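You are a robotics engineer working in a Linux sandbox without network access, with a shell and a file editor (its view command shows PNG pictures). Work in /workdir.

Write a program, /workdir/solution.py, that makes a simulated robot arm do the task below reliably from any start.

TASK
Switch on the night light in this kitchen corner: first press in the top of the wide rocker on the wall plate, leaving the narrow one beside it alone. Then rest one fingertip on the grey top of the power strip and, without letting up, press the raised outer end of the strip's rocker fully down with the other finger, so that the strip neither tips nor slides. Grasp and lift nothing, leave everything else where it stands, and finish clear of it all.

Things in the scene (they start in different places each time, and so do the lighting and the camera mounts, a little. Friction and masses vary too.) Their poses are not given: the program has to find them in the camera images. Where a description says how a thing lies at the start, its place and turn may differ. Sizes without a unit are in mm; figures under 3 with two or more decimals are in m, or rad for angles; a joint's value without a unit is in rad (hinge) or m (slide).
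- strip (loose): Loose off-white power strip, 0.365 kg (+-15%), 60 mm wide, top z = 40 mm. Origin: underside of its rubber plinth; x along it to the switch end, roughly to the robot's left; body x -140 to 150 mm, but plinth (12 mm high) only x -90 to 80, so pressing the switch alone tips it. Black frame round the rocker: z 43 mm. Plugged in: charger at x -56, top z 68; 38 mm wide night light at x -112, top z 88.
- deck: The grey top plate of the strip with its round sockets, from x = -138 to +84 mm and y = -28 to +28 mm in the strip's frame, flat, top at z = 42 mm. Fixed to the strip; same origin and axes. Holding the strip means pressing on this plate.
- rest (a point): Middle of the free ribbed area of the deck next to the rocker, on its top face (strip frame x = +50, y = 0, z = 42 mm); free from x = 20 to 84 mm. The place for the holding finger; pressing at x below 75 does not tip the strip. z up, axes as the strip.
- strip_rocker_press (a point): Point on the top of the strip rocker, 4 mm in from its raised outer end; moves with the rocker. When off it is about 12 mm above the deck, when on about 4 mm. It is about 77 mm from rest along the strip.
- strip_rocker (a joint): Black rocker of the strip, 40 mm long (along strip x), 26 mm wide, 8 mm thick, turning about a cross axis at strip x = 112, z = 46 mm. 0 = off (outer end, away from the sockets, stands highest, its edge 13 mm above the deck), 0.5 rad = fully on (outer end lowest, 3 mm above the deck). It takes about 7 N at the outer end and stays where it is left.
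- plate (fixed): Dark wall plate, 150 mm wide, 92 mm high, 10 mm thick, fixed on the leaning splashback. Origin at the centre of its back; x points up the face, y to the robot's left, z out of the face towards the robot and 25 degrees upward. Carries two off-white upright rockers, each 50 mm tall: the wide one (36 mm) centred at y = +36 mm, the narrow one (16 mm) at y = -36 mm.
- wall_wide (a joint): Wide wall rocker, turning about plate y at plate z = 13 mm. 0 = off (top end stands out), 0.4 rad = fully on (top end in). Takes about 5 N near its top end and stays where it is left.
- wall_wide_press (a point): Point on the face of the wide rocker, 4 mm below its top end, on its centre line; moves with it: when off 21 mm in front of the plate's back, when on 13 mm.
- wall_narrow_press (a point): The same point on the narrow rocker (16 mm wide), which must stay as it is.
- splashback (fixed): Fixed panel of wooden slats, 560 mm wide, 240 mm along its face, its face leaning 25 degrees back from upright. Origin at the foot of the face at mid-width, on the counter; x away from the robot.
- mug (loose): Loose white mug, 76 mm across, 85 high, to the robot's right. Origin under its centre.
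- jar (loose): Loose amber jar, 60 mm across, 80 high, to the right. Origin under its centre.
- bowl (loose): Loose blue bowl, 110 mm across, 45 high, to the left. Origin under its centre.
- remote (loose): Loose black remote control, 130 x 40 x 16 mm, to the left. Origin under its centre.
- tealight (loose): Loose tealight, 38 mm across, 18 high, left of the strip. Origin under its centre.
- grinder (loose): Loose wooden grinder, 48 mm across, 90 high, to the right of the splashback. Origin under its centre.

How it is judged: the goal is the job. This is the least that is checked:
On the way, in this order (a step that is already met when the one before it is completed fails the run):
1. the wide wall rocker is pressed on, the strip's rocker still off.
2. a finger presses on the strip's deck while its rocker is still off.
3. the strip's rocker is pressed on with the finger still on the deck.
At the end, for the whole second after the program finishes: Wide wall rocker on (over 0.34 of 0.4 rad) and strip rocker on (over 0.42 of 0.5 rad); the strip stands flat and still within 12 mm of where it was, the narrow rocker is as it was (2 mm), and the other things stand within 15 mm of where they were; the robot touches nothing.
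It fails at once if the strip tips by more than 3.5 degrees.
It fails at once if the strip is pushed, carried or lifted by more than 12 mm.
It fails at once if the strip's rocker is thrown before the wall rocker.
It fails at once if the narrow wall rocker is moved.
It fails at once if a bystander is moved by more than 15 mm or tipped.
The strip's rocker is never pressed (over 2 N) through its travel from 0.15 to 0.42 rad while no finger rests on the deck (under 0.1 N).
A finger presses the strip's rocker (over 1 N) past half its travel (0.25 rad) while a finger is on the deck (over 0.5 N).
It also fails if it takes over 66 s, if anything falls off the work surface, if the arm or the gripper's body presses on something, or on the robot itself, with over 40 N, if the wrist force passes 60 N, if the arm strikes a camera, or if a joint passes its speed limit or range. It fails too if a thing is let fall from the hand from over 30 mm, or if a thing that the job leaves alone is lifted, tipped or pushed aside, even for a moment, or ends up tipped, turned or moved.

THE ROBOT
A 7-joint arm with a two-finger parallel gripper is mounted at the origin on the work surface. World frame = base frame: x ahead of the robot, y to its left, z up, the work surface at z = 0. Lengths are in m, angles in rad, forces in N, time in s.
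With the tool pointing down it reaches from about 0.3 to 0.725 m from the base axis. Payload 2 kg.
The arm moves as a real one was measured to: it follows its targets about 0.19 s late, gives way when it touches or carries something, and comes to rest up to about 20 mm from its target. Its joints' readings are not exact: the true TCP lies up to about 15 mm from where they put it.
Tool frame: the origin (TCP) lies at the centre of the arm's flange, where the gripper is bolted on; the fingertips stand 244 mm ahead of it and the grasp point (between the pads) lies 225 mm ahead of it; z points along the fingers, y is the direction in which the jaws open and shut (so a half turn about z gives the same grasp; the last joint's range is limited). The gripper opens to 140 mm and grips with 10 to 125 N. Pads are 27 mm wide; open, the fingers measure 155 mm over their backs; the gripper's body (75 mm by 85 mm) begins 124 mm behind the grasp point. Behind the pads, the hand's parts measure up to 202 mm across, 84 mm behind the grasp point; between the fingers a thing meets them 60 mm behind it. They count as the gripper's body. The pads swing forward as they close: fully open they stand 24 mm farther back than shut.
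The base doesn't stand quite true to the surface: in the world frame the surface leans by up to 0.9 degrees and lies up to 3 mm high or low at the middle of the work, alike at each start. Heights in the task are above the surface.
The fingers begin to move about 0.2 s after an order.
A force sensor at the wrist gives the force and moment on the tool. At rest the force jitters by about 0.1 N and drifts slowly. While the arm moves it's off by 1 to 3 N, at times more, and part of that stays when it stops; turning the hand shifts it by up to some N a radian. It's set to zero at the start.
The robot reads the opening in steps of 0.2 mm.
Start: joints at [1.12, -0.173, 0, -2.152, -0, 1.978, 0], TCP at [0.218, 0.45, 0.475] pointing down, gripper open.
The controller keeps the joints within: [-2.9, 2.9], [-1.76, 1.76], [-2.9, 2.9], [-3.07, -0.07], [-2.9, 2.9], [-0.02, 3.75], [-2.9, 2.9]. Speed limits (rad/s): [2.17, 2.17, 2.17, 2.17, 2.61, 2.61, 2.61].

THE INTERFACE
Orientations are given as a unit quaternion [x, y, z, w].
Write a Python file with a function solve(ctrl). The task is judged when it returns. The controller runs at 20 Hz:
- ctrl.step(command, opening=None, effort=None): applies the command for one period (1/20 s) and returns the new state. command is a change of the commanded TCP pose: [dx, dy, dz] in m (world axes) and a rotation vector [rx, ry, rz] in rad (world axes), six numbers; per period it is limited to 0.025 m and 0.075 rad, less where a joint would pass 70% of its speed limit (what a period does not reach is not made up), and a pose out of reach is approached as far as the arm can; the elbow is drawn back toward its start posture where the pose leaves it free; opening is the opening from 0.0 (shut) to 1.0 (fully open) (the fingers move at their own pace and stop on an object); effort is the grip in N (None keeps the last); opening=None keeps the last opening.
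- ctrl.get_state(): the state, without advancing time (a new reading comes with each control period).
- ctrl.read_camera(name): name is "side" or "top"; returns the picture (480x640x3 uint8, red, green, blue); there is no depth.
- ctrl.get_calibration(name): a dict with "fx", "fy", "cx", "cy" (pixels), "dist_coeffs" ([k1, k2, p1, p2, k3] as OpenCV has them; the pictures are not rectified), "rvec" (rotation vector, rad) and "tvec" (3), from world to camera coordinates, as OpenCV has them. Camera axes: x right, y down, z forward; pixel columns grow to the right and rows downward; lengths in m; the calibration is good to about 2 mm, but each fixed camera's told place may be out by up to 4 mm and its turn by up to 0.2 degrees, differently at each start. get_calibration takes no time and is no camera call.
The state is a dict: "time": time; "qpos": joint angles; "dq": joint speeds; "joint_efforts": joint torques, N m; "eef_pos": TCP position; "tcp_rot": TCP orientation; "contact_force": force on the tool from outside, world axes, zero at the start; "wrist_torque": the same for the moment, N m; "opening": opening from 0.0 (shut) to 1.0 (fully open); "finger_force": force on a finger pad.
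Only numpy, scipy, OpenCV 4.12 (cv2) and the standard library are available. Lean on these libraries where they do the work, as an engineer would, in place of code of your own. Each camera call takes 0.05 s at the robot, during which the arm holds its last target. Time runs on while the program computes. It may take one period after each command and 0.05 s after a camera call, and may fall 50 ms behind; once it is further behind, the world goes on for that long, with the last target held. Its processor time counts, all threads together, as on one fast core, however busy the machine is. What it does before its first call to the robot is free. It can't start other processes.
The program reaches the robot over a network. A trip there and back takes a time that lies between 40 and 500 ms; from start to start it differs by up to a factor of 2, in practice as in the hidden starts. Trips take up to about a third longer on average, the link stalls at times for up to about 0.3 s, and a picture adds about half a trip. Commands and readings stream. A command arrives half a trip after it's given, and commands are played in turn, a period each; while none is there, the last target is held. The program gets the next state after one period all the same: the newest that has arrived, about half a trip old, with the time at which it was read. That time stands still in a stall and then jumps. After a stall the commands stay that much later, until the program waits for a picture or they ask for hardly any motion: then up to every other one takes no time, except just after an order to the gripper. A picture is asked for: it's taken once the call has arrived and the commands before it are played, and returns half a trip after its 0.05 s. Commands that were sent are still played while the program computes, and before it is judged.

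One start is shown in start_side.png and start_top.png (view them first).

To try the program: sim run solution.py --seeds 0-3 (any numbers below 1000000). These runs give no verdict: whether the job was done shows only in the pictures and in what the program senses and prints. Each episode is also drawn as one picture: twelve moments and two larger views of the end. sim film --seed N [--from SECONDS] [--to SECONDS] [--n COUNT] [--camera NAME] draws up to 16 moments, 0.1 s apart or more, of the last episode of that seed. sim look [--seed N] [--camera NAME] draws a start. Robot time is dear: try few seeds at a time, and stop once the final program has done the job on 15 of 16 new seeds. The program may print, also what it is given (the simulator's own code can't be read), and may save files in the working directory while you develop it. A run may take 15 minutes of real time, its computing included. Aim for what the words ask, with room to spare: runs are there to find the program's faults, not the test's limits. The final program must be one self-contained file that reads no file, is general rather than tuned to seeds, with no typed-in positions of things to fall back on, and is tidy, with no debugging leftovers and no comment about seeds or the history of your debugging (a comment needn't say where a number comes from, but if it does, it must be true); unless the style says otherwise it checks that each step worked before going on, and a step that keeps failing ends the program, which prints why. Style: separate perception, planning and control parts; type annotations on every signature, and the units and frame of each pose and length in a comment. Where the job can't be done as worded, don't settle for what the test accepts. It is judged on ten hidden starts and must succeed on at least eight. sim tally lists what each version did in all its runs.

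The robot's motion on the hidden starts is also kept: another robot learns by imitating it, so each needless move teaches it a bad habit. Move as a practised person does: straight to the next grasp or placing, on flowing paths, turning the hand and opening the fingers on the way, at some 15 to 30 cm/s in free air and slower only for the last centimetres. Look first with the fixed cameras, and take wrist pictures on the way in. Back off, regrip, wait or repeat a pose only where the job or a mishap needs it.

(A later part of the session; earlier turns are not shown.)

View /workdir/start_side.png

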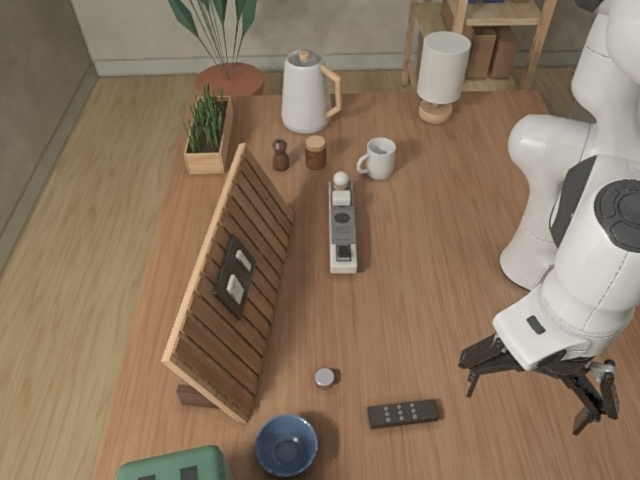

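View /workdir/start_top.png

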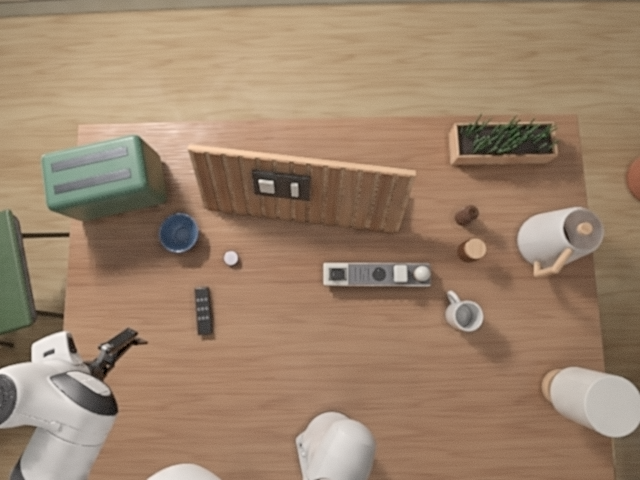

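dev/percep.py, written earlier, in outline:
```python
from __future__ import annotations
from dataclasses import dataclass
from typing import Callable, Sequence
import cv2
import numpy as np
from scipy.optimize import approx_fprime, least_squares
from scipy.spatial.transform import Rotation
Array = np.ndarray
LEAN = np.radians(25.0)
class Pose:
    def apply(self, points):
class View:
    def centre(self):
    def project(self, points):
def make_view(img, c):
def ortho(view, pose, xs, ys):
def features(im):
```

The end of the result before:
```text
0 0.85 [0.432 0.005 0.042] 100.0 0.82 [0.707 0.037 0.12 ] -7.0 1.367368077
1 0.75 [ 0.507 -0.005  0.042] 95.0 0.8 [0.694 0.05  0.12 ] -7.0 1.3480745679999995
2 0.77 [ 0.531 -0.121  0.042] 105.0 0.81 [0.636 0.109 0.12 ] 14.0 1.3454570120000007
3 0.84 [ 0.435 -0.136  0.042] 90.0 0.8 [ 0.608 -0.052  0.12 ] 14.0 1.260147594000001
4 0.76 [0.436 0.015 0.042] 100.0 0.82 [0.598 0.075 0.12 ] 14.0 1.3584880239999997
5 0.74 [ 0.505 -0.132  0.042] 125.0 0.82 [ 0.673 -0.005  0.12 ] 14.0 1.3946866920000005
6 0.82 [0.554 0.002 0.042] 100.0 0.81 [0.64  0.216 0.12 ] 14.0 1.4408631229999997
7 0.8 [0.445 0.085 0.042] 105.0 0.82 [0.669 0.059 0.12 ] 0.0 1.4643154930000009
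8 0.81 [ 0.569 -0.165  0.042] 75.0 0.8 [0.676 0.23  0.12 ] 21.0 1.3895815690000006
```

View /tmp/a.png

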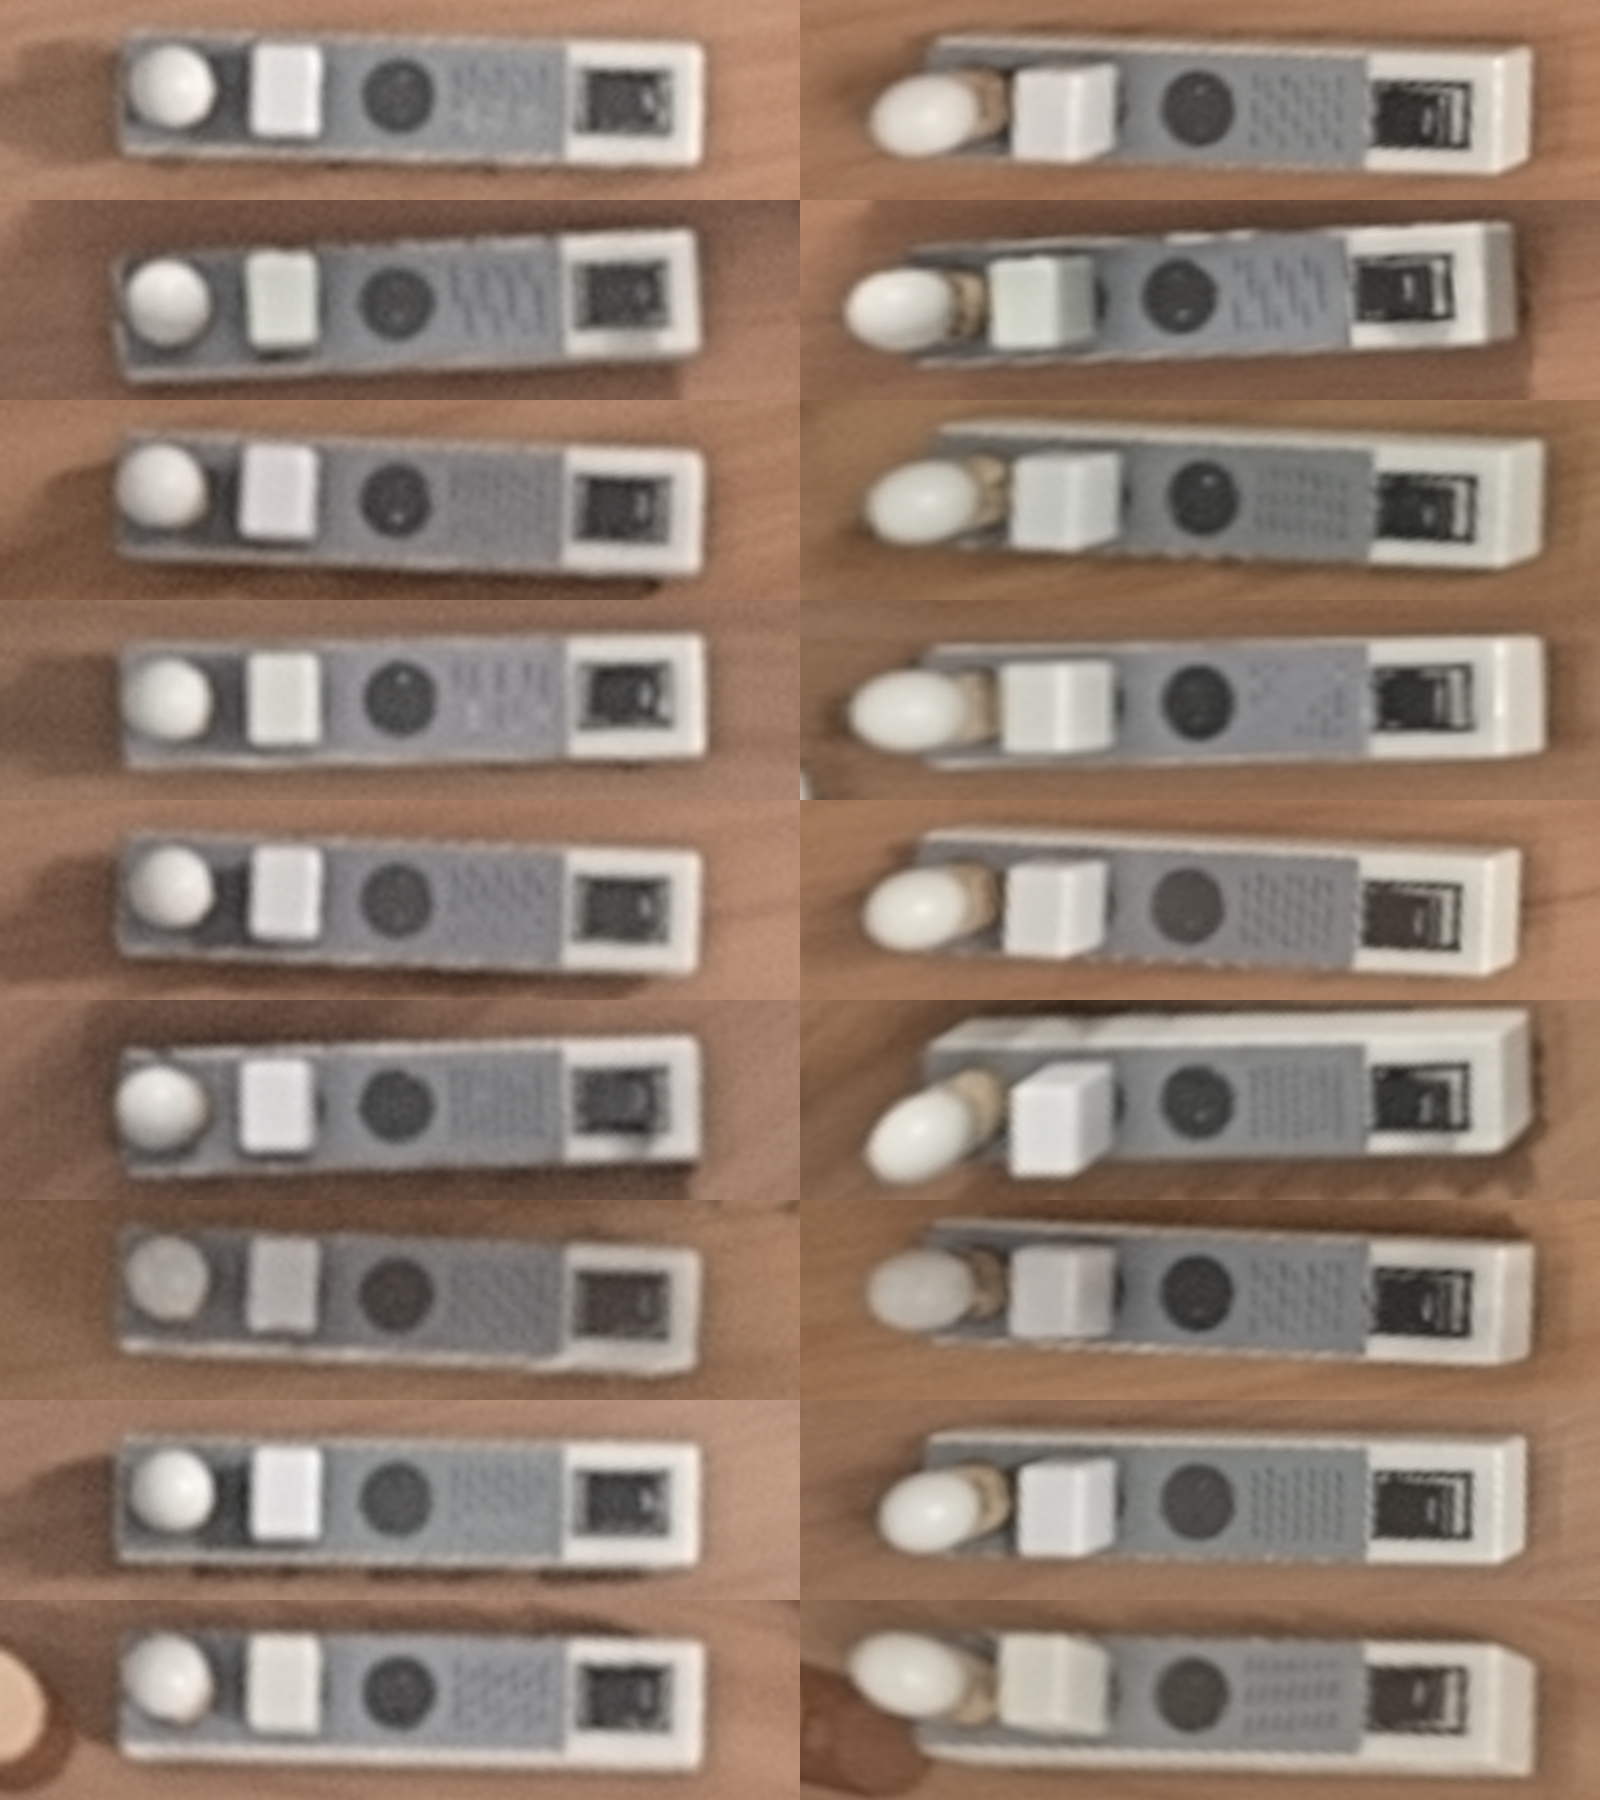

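```bash
cd /workdir; cat >> dev/percep.py <<'E'

cv2.setNumThreads(1)
def box(x,y,z):
    return np.array([[a,b,c] for a in x for b in y for c in z],float)
def disc(x,r,z):
    t=np.linspace(0,2*np.pi,16,endpoint=False)
    return np.c_[x+r*np.cos(t),r*np.sin(t),np.full(16,z)]
def rocker(half,pivot,ang):
    return Rotation.from_euler('y',ang).apply(box(*[(-h,h) for h in half]))+pivot
def strip_parts(ang=0):
    r=rocker((.02,.013,.004),(.112,0,.046),ang-.25); r[:,2]=np.maximum(r[:,2],.04)
    return [(box((-.14,.15),(-.03,.03),(.012,.04)),1),(box((-.14,.15),(-.03,.03),(.04,)),2),(box((-.138,.084),(-.028,.028),(.04,.042)),3),
     (disc(0,.018,.042),4),(box((.088,.136),(-.017,.017),(.04,.043)),4),(box((.09,.134),(-.015,.015),(.043,)),5),(r,4)]
SWIN=box((-.025,.16),(-.038,.038),(.012,.045))
def plate_parts(ang=0):
    parts=[(box((-.046,.046),(-.075,.075),(0,.01)),1)]
    for w,y,a in((.008,-.036,0),(.018,.036,ang)):
        r=rocker((.025,w,.004),(0,y,.013),a-.2); r[:,2]=np.maximum(r[:,2],.01)
        parts+= [(r,2),(r[1::2],3 if y<0 else 4)]
    return parts
PWIN=box((-.056,.056),(-.085,.085),(-.003,.02))
def plate_pose(pos,yaw):
    return Pose(np.array(pos),Rotation.from_euler('ZY',[yaw,LEAN-np.pi/2]))
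SS=4
class Patch:
    def __init__(s,view,win):
        s.view=view
        uv=view.project(win); s.lo=np.maximum(np.floor(uv.min(0)).astype(int)-2,0); hi=np.minimum(np.ceil(uv.max(0)).astype(int)+3,view.image.shape[1::-1])
        s.size=hi-s.lo; s.pix=view.image[s.lo[1]:hi[1],s.lo[0]:hi[0]]
        m=np.zeros(s.pix.shape[:2],np.uint8); cv2.fillConvexPoly(m,cv2.convexHull(np.round(uv-s.lo).astype(np.int32)),1); s.mask=m>0
        s.obs=s.pix[s.mask]
    def cover(s,parts,pose,shift=(0,0)):
        lab=np.zeros(s.size[::-1]*SS,np.uint8)
        uv=s.view.project(pose.apply(np.vstack([p for p,_ in parts])))+shift
        uv=np.round(((uv-s.lo+.5)*SS-.5)*16).astype(np.int32)
        k=0
        for p,l in parts:
            cv2.fillConvexPoly(lab,cv2.convexHull(uv[k:k+len(p)]),l,shift=4);k+=len(p)
        n=max(l for _,l in parts)+1
        return np.stack([cv2.GaussianBlur(cv2.resize(cv2.compare(lab,l,cv2.CMP_EQ),tuple(s.size),interpolation=cv2.INTER_AREA).astype(np.float32),(5,5),.6)[s.mask] for l in range(n)],1)/255
    def model(s,parts,pose,shift=(0,0)):
        A=s.cover(parts,pose,shift).astype(float)
        col=np.linalg.solve(A.T@A+1e-2*np.eye(A.shape[1]),A.T@s.obs)
        return A@col
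    def res(s,parts,pose,shift=(0,0)):
        return (s.model(parts,pose,shift)-s.obs).ravel()
    def show(s,parts,pose,shift=(0,0),f=5):
        m=np.zeros_like(s.pix);m[s.mask]=s.model(parts,pose,shift)
        return cv2.resize(np.hstack([s.pix,m,np.where(s.mask[...,None],128+s.pix-m,0)]),None,fx=f,fy=f,interpolation=cv2.INTER_NEAREST)
def fit(f,steps,n=8):
    steps=np.array(steps)
    g=lambda u:f(u*steps)
    jac=lambda u:np.stack([(g(u+e)-g(u-e))/2 for e in np.eye(len(u))],1)
    r=least_squares(g,np.zeros(len(steps)),jac,max_nfev=n,xtol=2e-2,ftol=1e-3,x_scale=4.)
    return r.x*steps,np.sqrt(np.mean(r.fun**2))
def montage(ims,cols,path='/tmp/a.png'):
    h=max(i.shape[0] for i in ims);w=max(i.shape[1] for i in ims)
    ims=[np.pad(i,((0,h-i.shape[0]),(0,w-i.shape[1]),(0,0))) for i in ims]
    while len(ims)%cols: ims.append(0*ims[0])
    cv2.imwrite(path,np.vstack([np.hstack(ims[k:k+cols]) for k in range(0,len(ims),cols)])[...,::-1].clip(0,255).astype(np.uint8))
E
cat > dev/t1.py <<'E'
import sys,time;sys.path.insert(0,'dev')
from percep import *
import pickle
A=[];B=[]
for s in range(9):
    d=pickle.load(open(f'data/cap{s}.pkl','rb'));v=make_view(d['top'],d['cal_top']);vs=make_view(d['side'],d['cal_side'])
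    a=find(v,.042,SP,np.radians(np.arange(40,141,10)));b=find(v,.12,PP,np.radians(np.arange(-35,36,10)))
    t=time.process_time()
    pos,yaw=a[1],a[2];pos[2]=0;parts=strip_parts();out=[]
    for w in(v,vs):
        f=lambda x:Pose(pos+[x[0],x[1],0],Rotation.from_euler('z',yaw+x[2]))
        p=Patch(w,f([0,0,0]).apply(SWIN))
        x,e=fit(lambda x:p.res(parts,f(x)),[.001,.001,.01])
        P=f(x);pos=P.pos;yaw+=x[2];out+=[P.apply([.1,0,0])[:2].round(4),np.degrees(yaw).round(1),e.round(1)]
        if s<4:A.append(p.show(parts,P))
    print(s,*out,round(time.process_time()-t,2));t=time.process_time()
    parts=plate_parts();pos,yaw=b[1],b[2]
    ray=(pos-v.centre)/(pos-v.centre)[2]
    f=lambda x:plate_pose(pos+[x[0],x[1],0],yaw+x[2])
    p=Patch(v,f([0,0,0]).apply(PWIN));x,e=fit(lambda x:p.res(parts,f(x)),[.001,.001,.01]);pos=f(x).pos;yaw+=x[2]
    sc=[];zs=np.arange(-.06,.061,.005)
    for dz in zs:
        P=plate_pose(pos+ray*dz,yaw);q=Patch(vs,P.apply(PWIN));sc.append(np.sum(q.res(parts,P)**2)/np.sum((q.obs-q.obs.mean(0))**2))
    pos=pos+ray*zs[np.argmin(sc)]
    f=lambda x:plate_pose(pos+x[:3],yaw+x[3])
    p=Patch(v,f([0,0,0,0]).apply(PWIN));q=Patch(vs,f([0,0,0,0]).apply(PWIN))
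    x,e=fit(lambda x:np.r_[p.res(parts,f(x)),q.res(parts,f(x),(0,x[4]))],[.001,.001,.001,.01,.5])
    print('     ',f(x).pos.round(4),np.degrees([yaw,yaw+x[3]]).round(1),x[4].round(2),e.round(1),np.sort(sc)[:6].round(2),round(time.process_time()-t,2))
    if s<4:B+=[p.show(parts,f(x)),q.show(parts,f(x),(0,x[4]))]
montage(A,2);montage(B,2,'/tmp/b.png')
E
OMP_NUM_THREADS=1 python3 dev/t1.py
```

View /tmp/a.png

View /tmp/b.png

```text
0 [0.4138 0.1034] 101.2 11.9 [0.4076 0.1001] 101.0 16.5 1.45
      [0.6945 0.0336 0.1666] [-8.1 -7.6] 8.09 14.0 [0.33 0.39 0.44 0.58 0.65 0.76] 1.5
1 [0.5006 0.0929] 92.3 12.2 [0.5048 0.0842] 92.7 15.9 0.47
      [0.6958 0.0492 0.1261] [-9.9 -9.5] -8.56 13.3 [0.49 0.51 0.55 0.61 0.7  0.76] 1.38
2 [ 0.5019 -0.0265] 107.0 15.5 [ 0.5025 -0.0259] 106.8 12.8 0.48
      [0.6331 0.1073 0.1461] [14.  14.3] 1.42 12.6 [0.23 0.25 0.47 0.52 0.66 0.74] 0.99
3 [ 0.4362 -0.0358] 89.0 11.1 [ 0.435  -0.0388] 88.9 11.7 0.41
      [ 0.606  -0.05    0.1465] [15.4 15.6] 0.85 13.5 [0.2  0.3  0.36 0.51 0.62 0.71] 1.05
4 [0.4145 0.1114] 101.8 14.7 [0.4126 0.1049] 102.0 14.4 0.75
      [0.5957 0.0759 0.1487] [17.7 17.9] 0.38 12.8 [0.28 0.3  0.53 0.57 0.7  0.74] 1.38
5 [ 0.4486 -0.051 ] 123.7 16.8 [ 0.4506 -0.0525] 123.2 15.9 1.02
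      [ 0.6697 -0.0019  0.1438] [11.5 11.7] -0.1 15.6 [0.44 0.45 0.62 0.66 0.82 0.83] 1.01
6 [0.5351 0.099 ] 102.4 10.5 [0.5359 0.0984] 101.9 16.4 0.48
      [0.6388 0.2117 0.1374] [13.7 13.8] -2.4 15.1 [0.22 0.3  0.48 0.63 0.7  0.82] 1.25
7 [0.418  0.1802] 105.7 13.9 [0.4167 0.1794] 105.3 13.6 0.93
      [0.666  0.0558 0.1449] [1.5 1.3] 0.9 11.4 [0.12 0.13 0.37 0.4  0.61 0.64] 1.08
8 [ 0.5963 -0.0686] 76.2 14.2 [ 0.5943 -0.0733] 76.5 12.1 0.56
      [0.6682 0.2241 0.156 ] [18.8 19.4] 2.86 11.3 [0.14 0.37 0.37 0.6  0.74 0.8 ] 1.82
```

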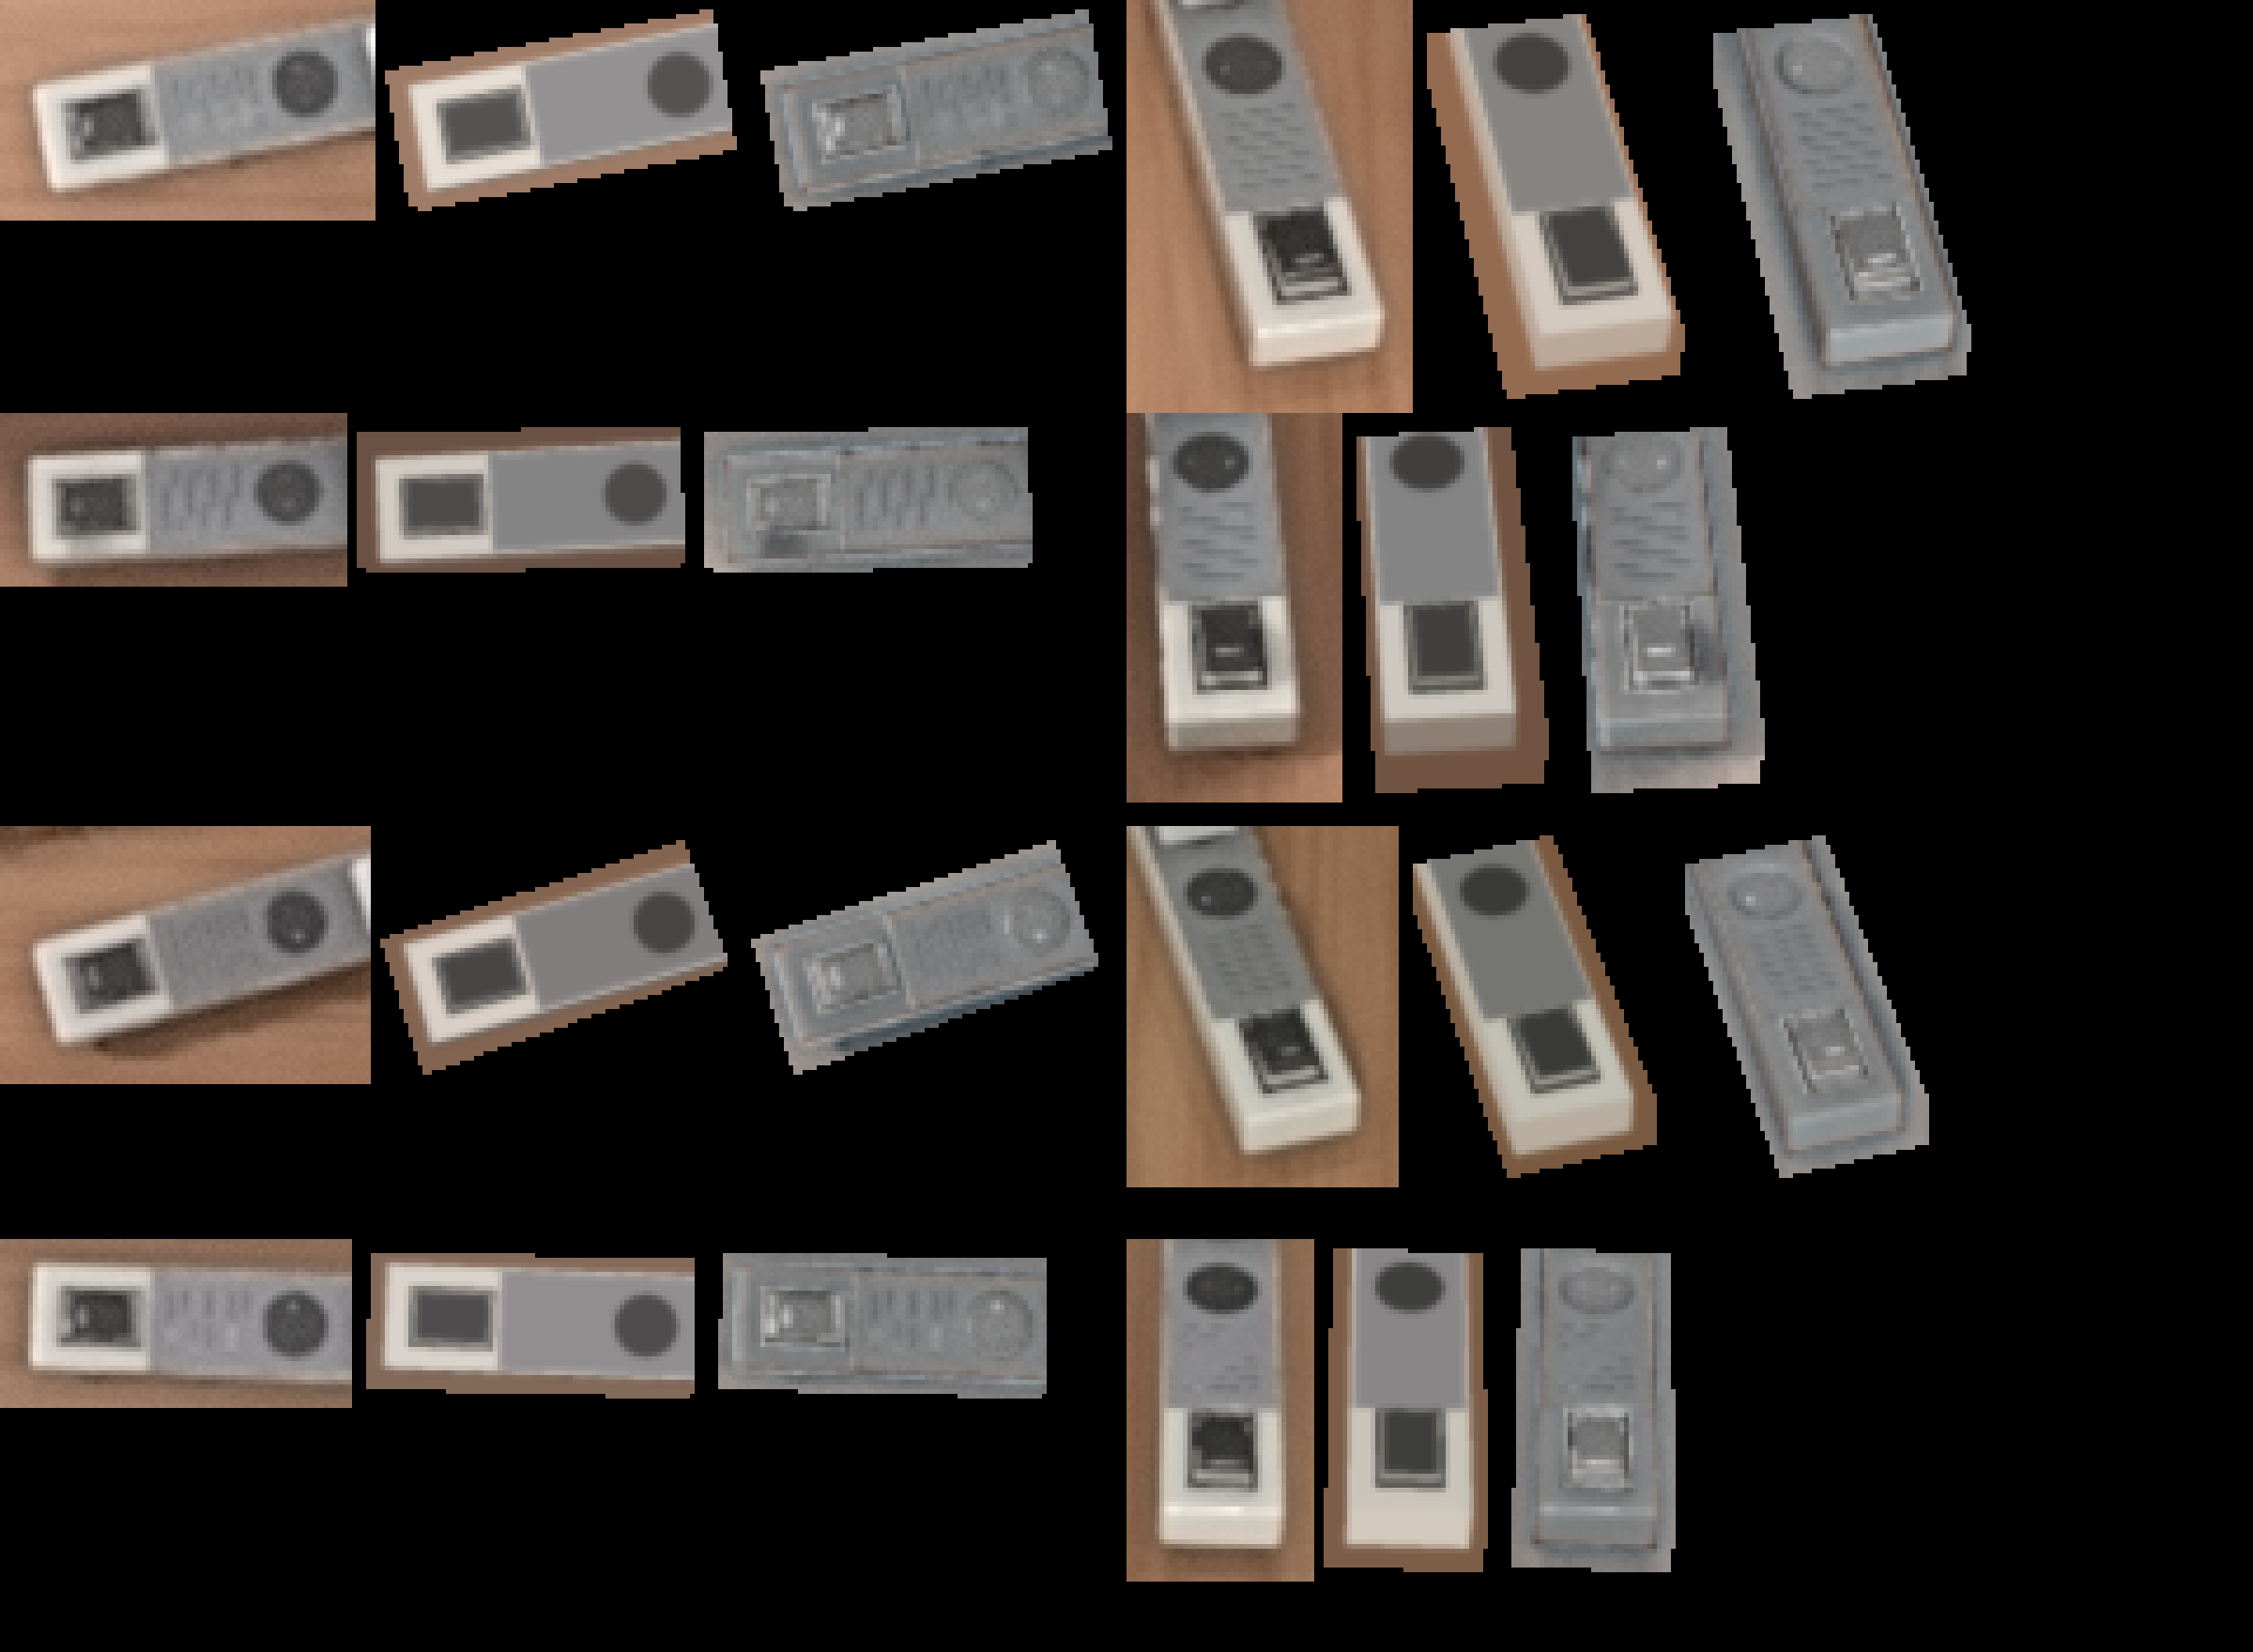

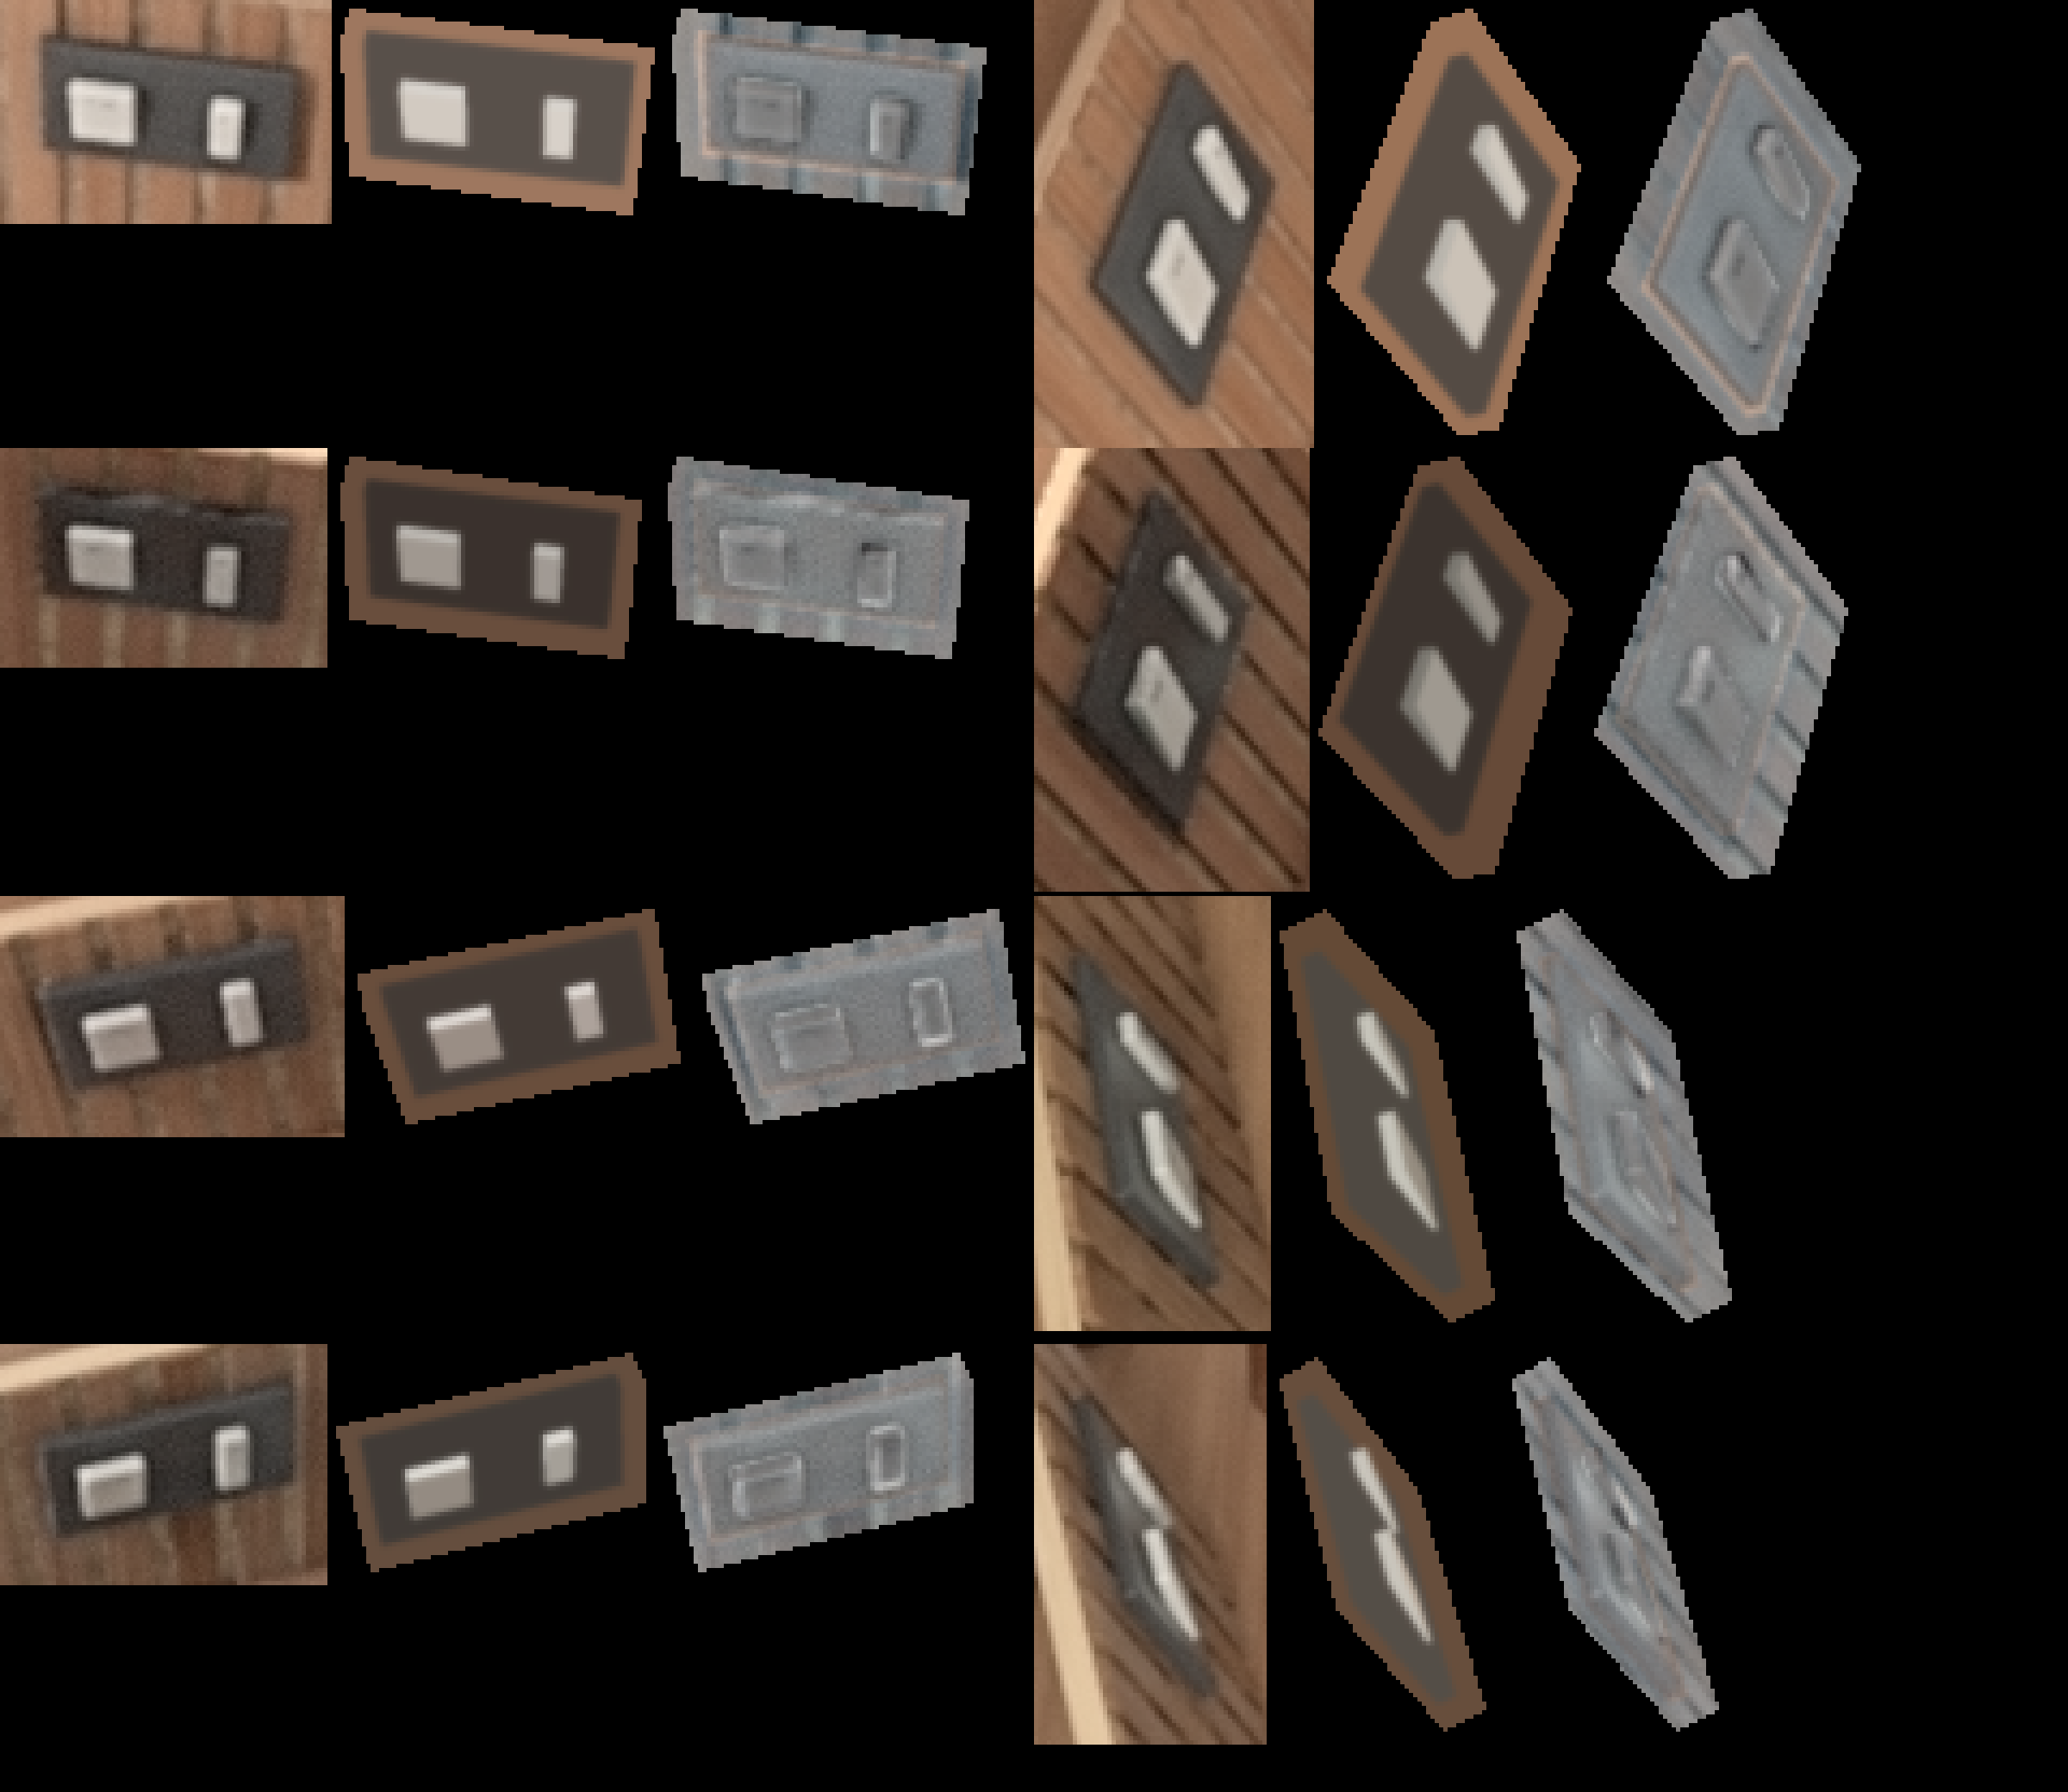

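```bash
cd /workdir; cat > dev/rec.py <<'E'
import pickle,time,numpy as np
class Rec:
    def __init__(s,c): s.c=c;s.log=[];s.pics=[];s.cal={n:c.get_calibration(n) for n in('top','side')};s.notes=[]
    def step(s,cmd,opening=None,effort=None):
        st=s.c.step(cmd,opening,effort);s.log.append((np.array(cmd,float),opening,st));return st
    def get_state(s): return s.c.get_state()
    def get_calibration(s,n): return s.c.get_calibration(n)
    def read_camera(s,n):
        im=s.c.read_camera(n);s.pics.append((n,im,s.c.get_state(),len(s.log)));return im
    def note(s,*a): s.notes.append((len(s.log),a))
    def save(s,tag):
        key='%06d'%(abs(s.cal['top']['tvec'][2]*1e6)%1e6)
        pickle.dump(dict(log=s.log,pics=s.pics,cal=s.cal,notes=s.notes),open(f'/workdir/data/{tag}_{key}.pkl','wb'));print('saved',tag,key)
E
cat > dev/probe1.py <<'E'
import sys;sys.path.insert(0,'/workdir/dev')
from percep import *
from rec import Rec
def scene(v,vs):
    a=find(v,.042,SP,np.radians(np.arange(60,131,10)));b=find(v,.145,PP,np.radians(np.arange(-25,26,10)))
    pos,yaw=a[1],a[2];pos[2]=0;parts=strip_parts()
    f=lambda x:Pose(pos+[x[0],x[1],0],Rotation.from_euler('z',yaw+x[2]))
    p=Patch(v,f([0,0,0]).apply(SWIN));S=f(fit(lambda x:p.res(parts,f(x)),[.001,.001,.01],5)[0])
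    parts=plate_parts();pos,yaw=b[1],b[2]
    f=lambda x:plate_pose(pos+x[:3],yaw+x[3])
    p=Patch(v,f([0,0,0,0]).apply(PWIN));q=Patch(vs,f([0,0,0,0]).apply(PWIN))
    x,e=fit(lambda x:np.r_[p.res(parts,f(x)),q.res(parts,f(x),(x[4],0))],[.001,.001,.001,.01,.5])
    print(f(x).pos,x,e)
    return S,f(x),yaw+x[3]
TIP=np.array([0,0,.244])
def solve(c):
    c=Rec(c)
    try: run(c)
    finally: c.save('p1')
def run(c):
    st=c.get_state()
    cmd=[st['eef_pos'].copy(),Rotation.from_quat(st['tcp_rot'])]
    v,vs=[make_view(c.read_camera(n),c.get_calibration(n)) for n in('top','side')]
    S,P,pyaw=scene(v,vs)
    def go(p,r,op=None,tip=TIP):
        fl=p-r.apply(tip);s=c.step(np.r_[fl-cmd[0],(r*cmd[1].inv()).as_rotvec()],op);cmd[:]=fl,r;return s
    def cur(tip=TIP): return cmd[0]+cmd[1].apply(tip)
    def move(p,r,T,op=None,tip=TIP):
        p0,r0=cur(tip),cmd[1];w=(r*r0.inv()).as_rotvec();n=int(T*20)
        for k in range(1,n+1):
            u=k/n;u=u*u*(3-2*u);go(p0+(p-p0)*u,Rotation.from_rotvec(w*u)*r0,op,tip)
    def wait(T):
        for k in range(int(T*20)): s=c.step(np.zeros(6))
        return s
    def meas(tip=TIP):
        s=c.get_state();r=Rotation.from_quat(s['tcp_rot']);return s['eef_pos']+r.apply(tip),r
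    def pics(): c.read_camera('top');c.read_camera('side')
    def fix(p,r,tip=TIP):
        m,rm=meas(tip);print('err',(m-p).round(4),(rm*r.inv()).as_rotvec().round(3));move(cur(tip)+p-m,r*rm.inv()*cmd[1],.4,None,tip);wait(.8)
    tgt=P.apply([.02,.036,.021]);n=P.rot.apply([0,0,1]);yaw=(pyaw+np.arctan2(tgt[1],tgt[0]))/2
    R=Rotation.from_euler('ZYX',[yaw,-np.radians(45),np.pi])
    edge=np.array([.0135,0,.244])
    c.note('wall');move(tgt+.04*n,R,3.0,0.,edge);wait(1);pics();fix(tgt+.04*n,R,edge);pics()
    c.note('push');f0=c.get_state()['contact_force'];p=cur(edge);R=cmd[1]
    for k in range(120):
        p=p-n*.00075;s=go(p,R,None,edge)
        if (s['contact_force']-f0)@n>12: break
    c.note('hold');wait(.8);pics();c.note('back');move(p+.07*n,R,.8,None,edge)
    syaw=S.rot.as_euler('ZYX')[0]-np.pi/2
    R=Rotation.from_euler('ZX',[syaw,np.pi+np.radians(15)])
    w=.06;deck=np.array([0,w/2+.0075,.2404]);tgt=S.apply([.058,0,.042])
    c.note('strip');move(tgt+[0,0,.07],R,2.,w/.14,deck);wait(1);pics()
    move(cur(deck)-[0,0,.04],cmd[1],.6,None,deck);wait(.8);fix(tgt+[0,0,.03],R,deck);pics();fix(tgt+[0,0,.03],R,deck)
    c.note('down');f0=c.get_state()['contact_force'];p=cur(deck);R=cmd[1]
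    for k in range(120):
        p=p-[0,0,.00075];s=go(p,R,None,deck)
        if (s['contact_force']-f0)[2]>8: break
    c.note('hold');wait(.8);pics();c.note('roll')
    ax=S.rot.apply([0,1,0])
    for k in range(70):
        R=Rotation.from_rotvec(ax*np.radians(.2))*R;s=go(p,R,None,deck)
    c.note('hold');wait(.8);pics();c.note('up');move(p+[0,0,.12],R,1,None,deck);wait(.5);pics()
E
sim run dev/probe1.py --seeds 4
```

```text
seed 4: ran (32.46 s, 1.74 s of it while the program computed)
  peaks (forces smoothed over 0.04 s; joint_speed as a share of its limit): {'wrist_N': 22.42, 'joint_speed': 0.34}
  printed:
    [0.59589693 0.07605371 0.14791572] [0.00530764 0.00150836 0.00291572 0.05015612 0.06699516] 12.524093237859065
    err [-0.008   0.0021 -0.0046] [-0.011  0.013  0.014]
    err [-0.0037 -0.0008  0.001 ] [-0.008  0.012 -0.008]
    err [-0.0005  0.0002  0.0009] [0.001 0.    0.   ]
    saved p1 199720
seed 4 drawn, picture: /workdir/pics/film_10_4.png
1 run
```

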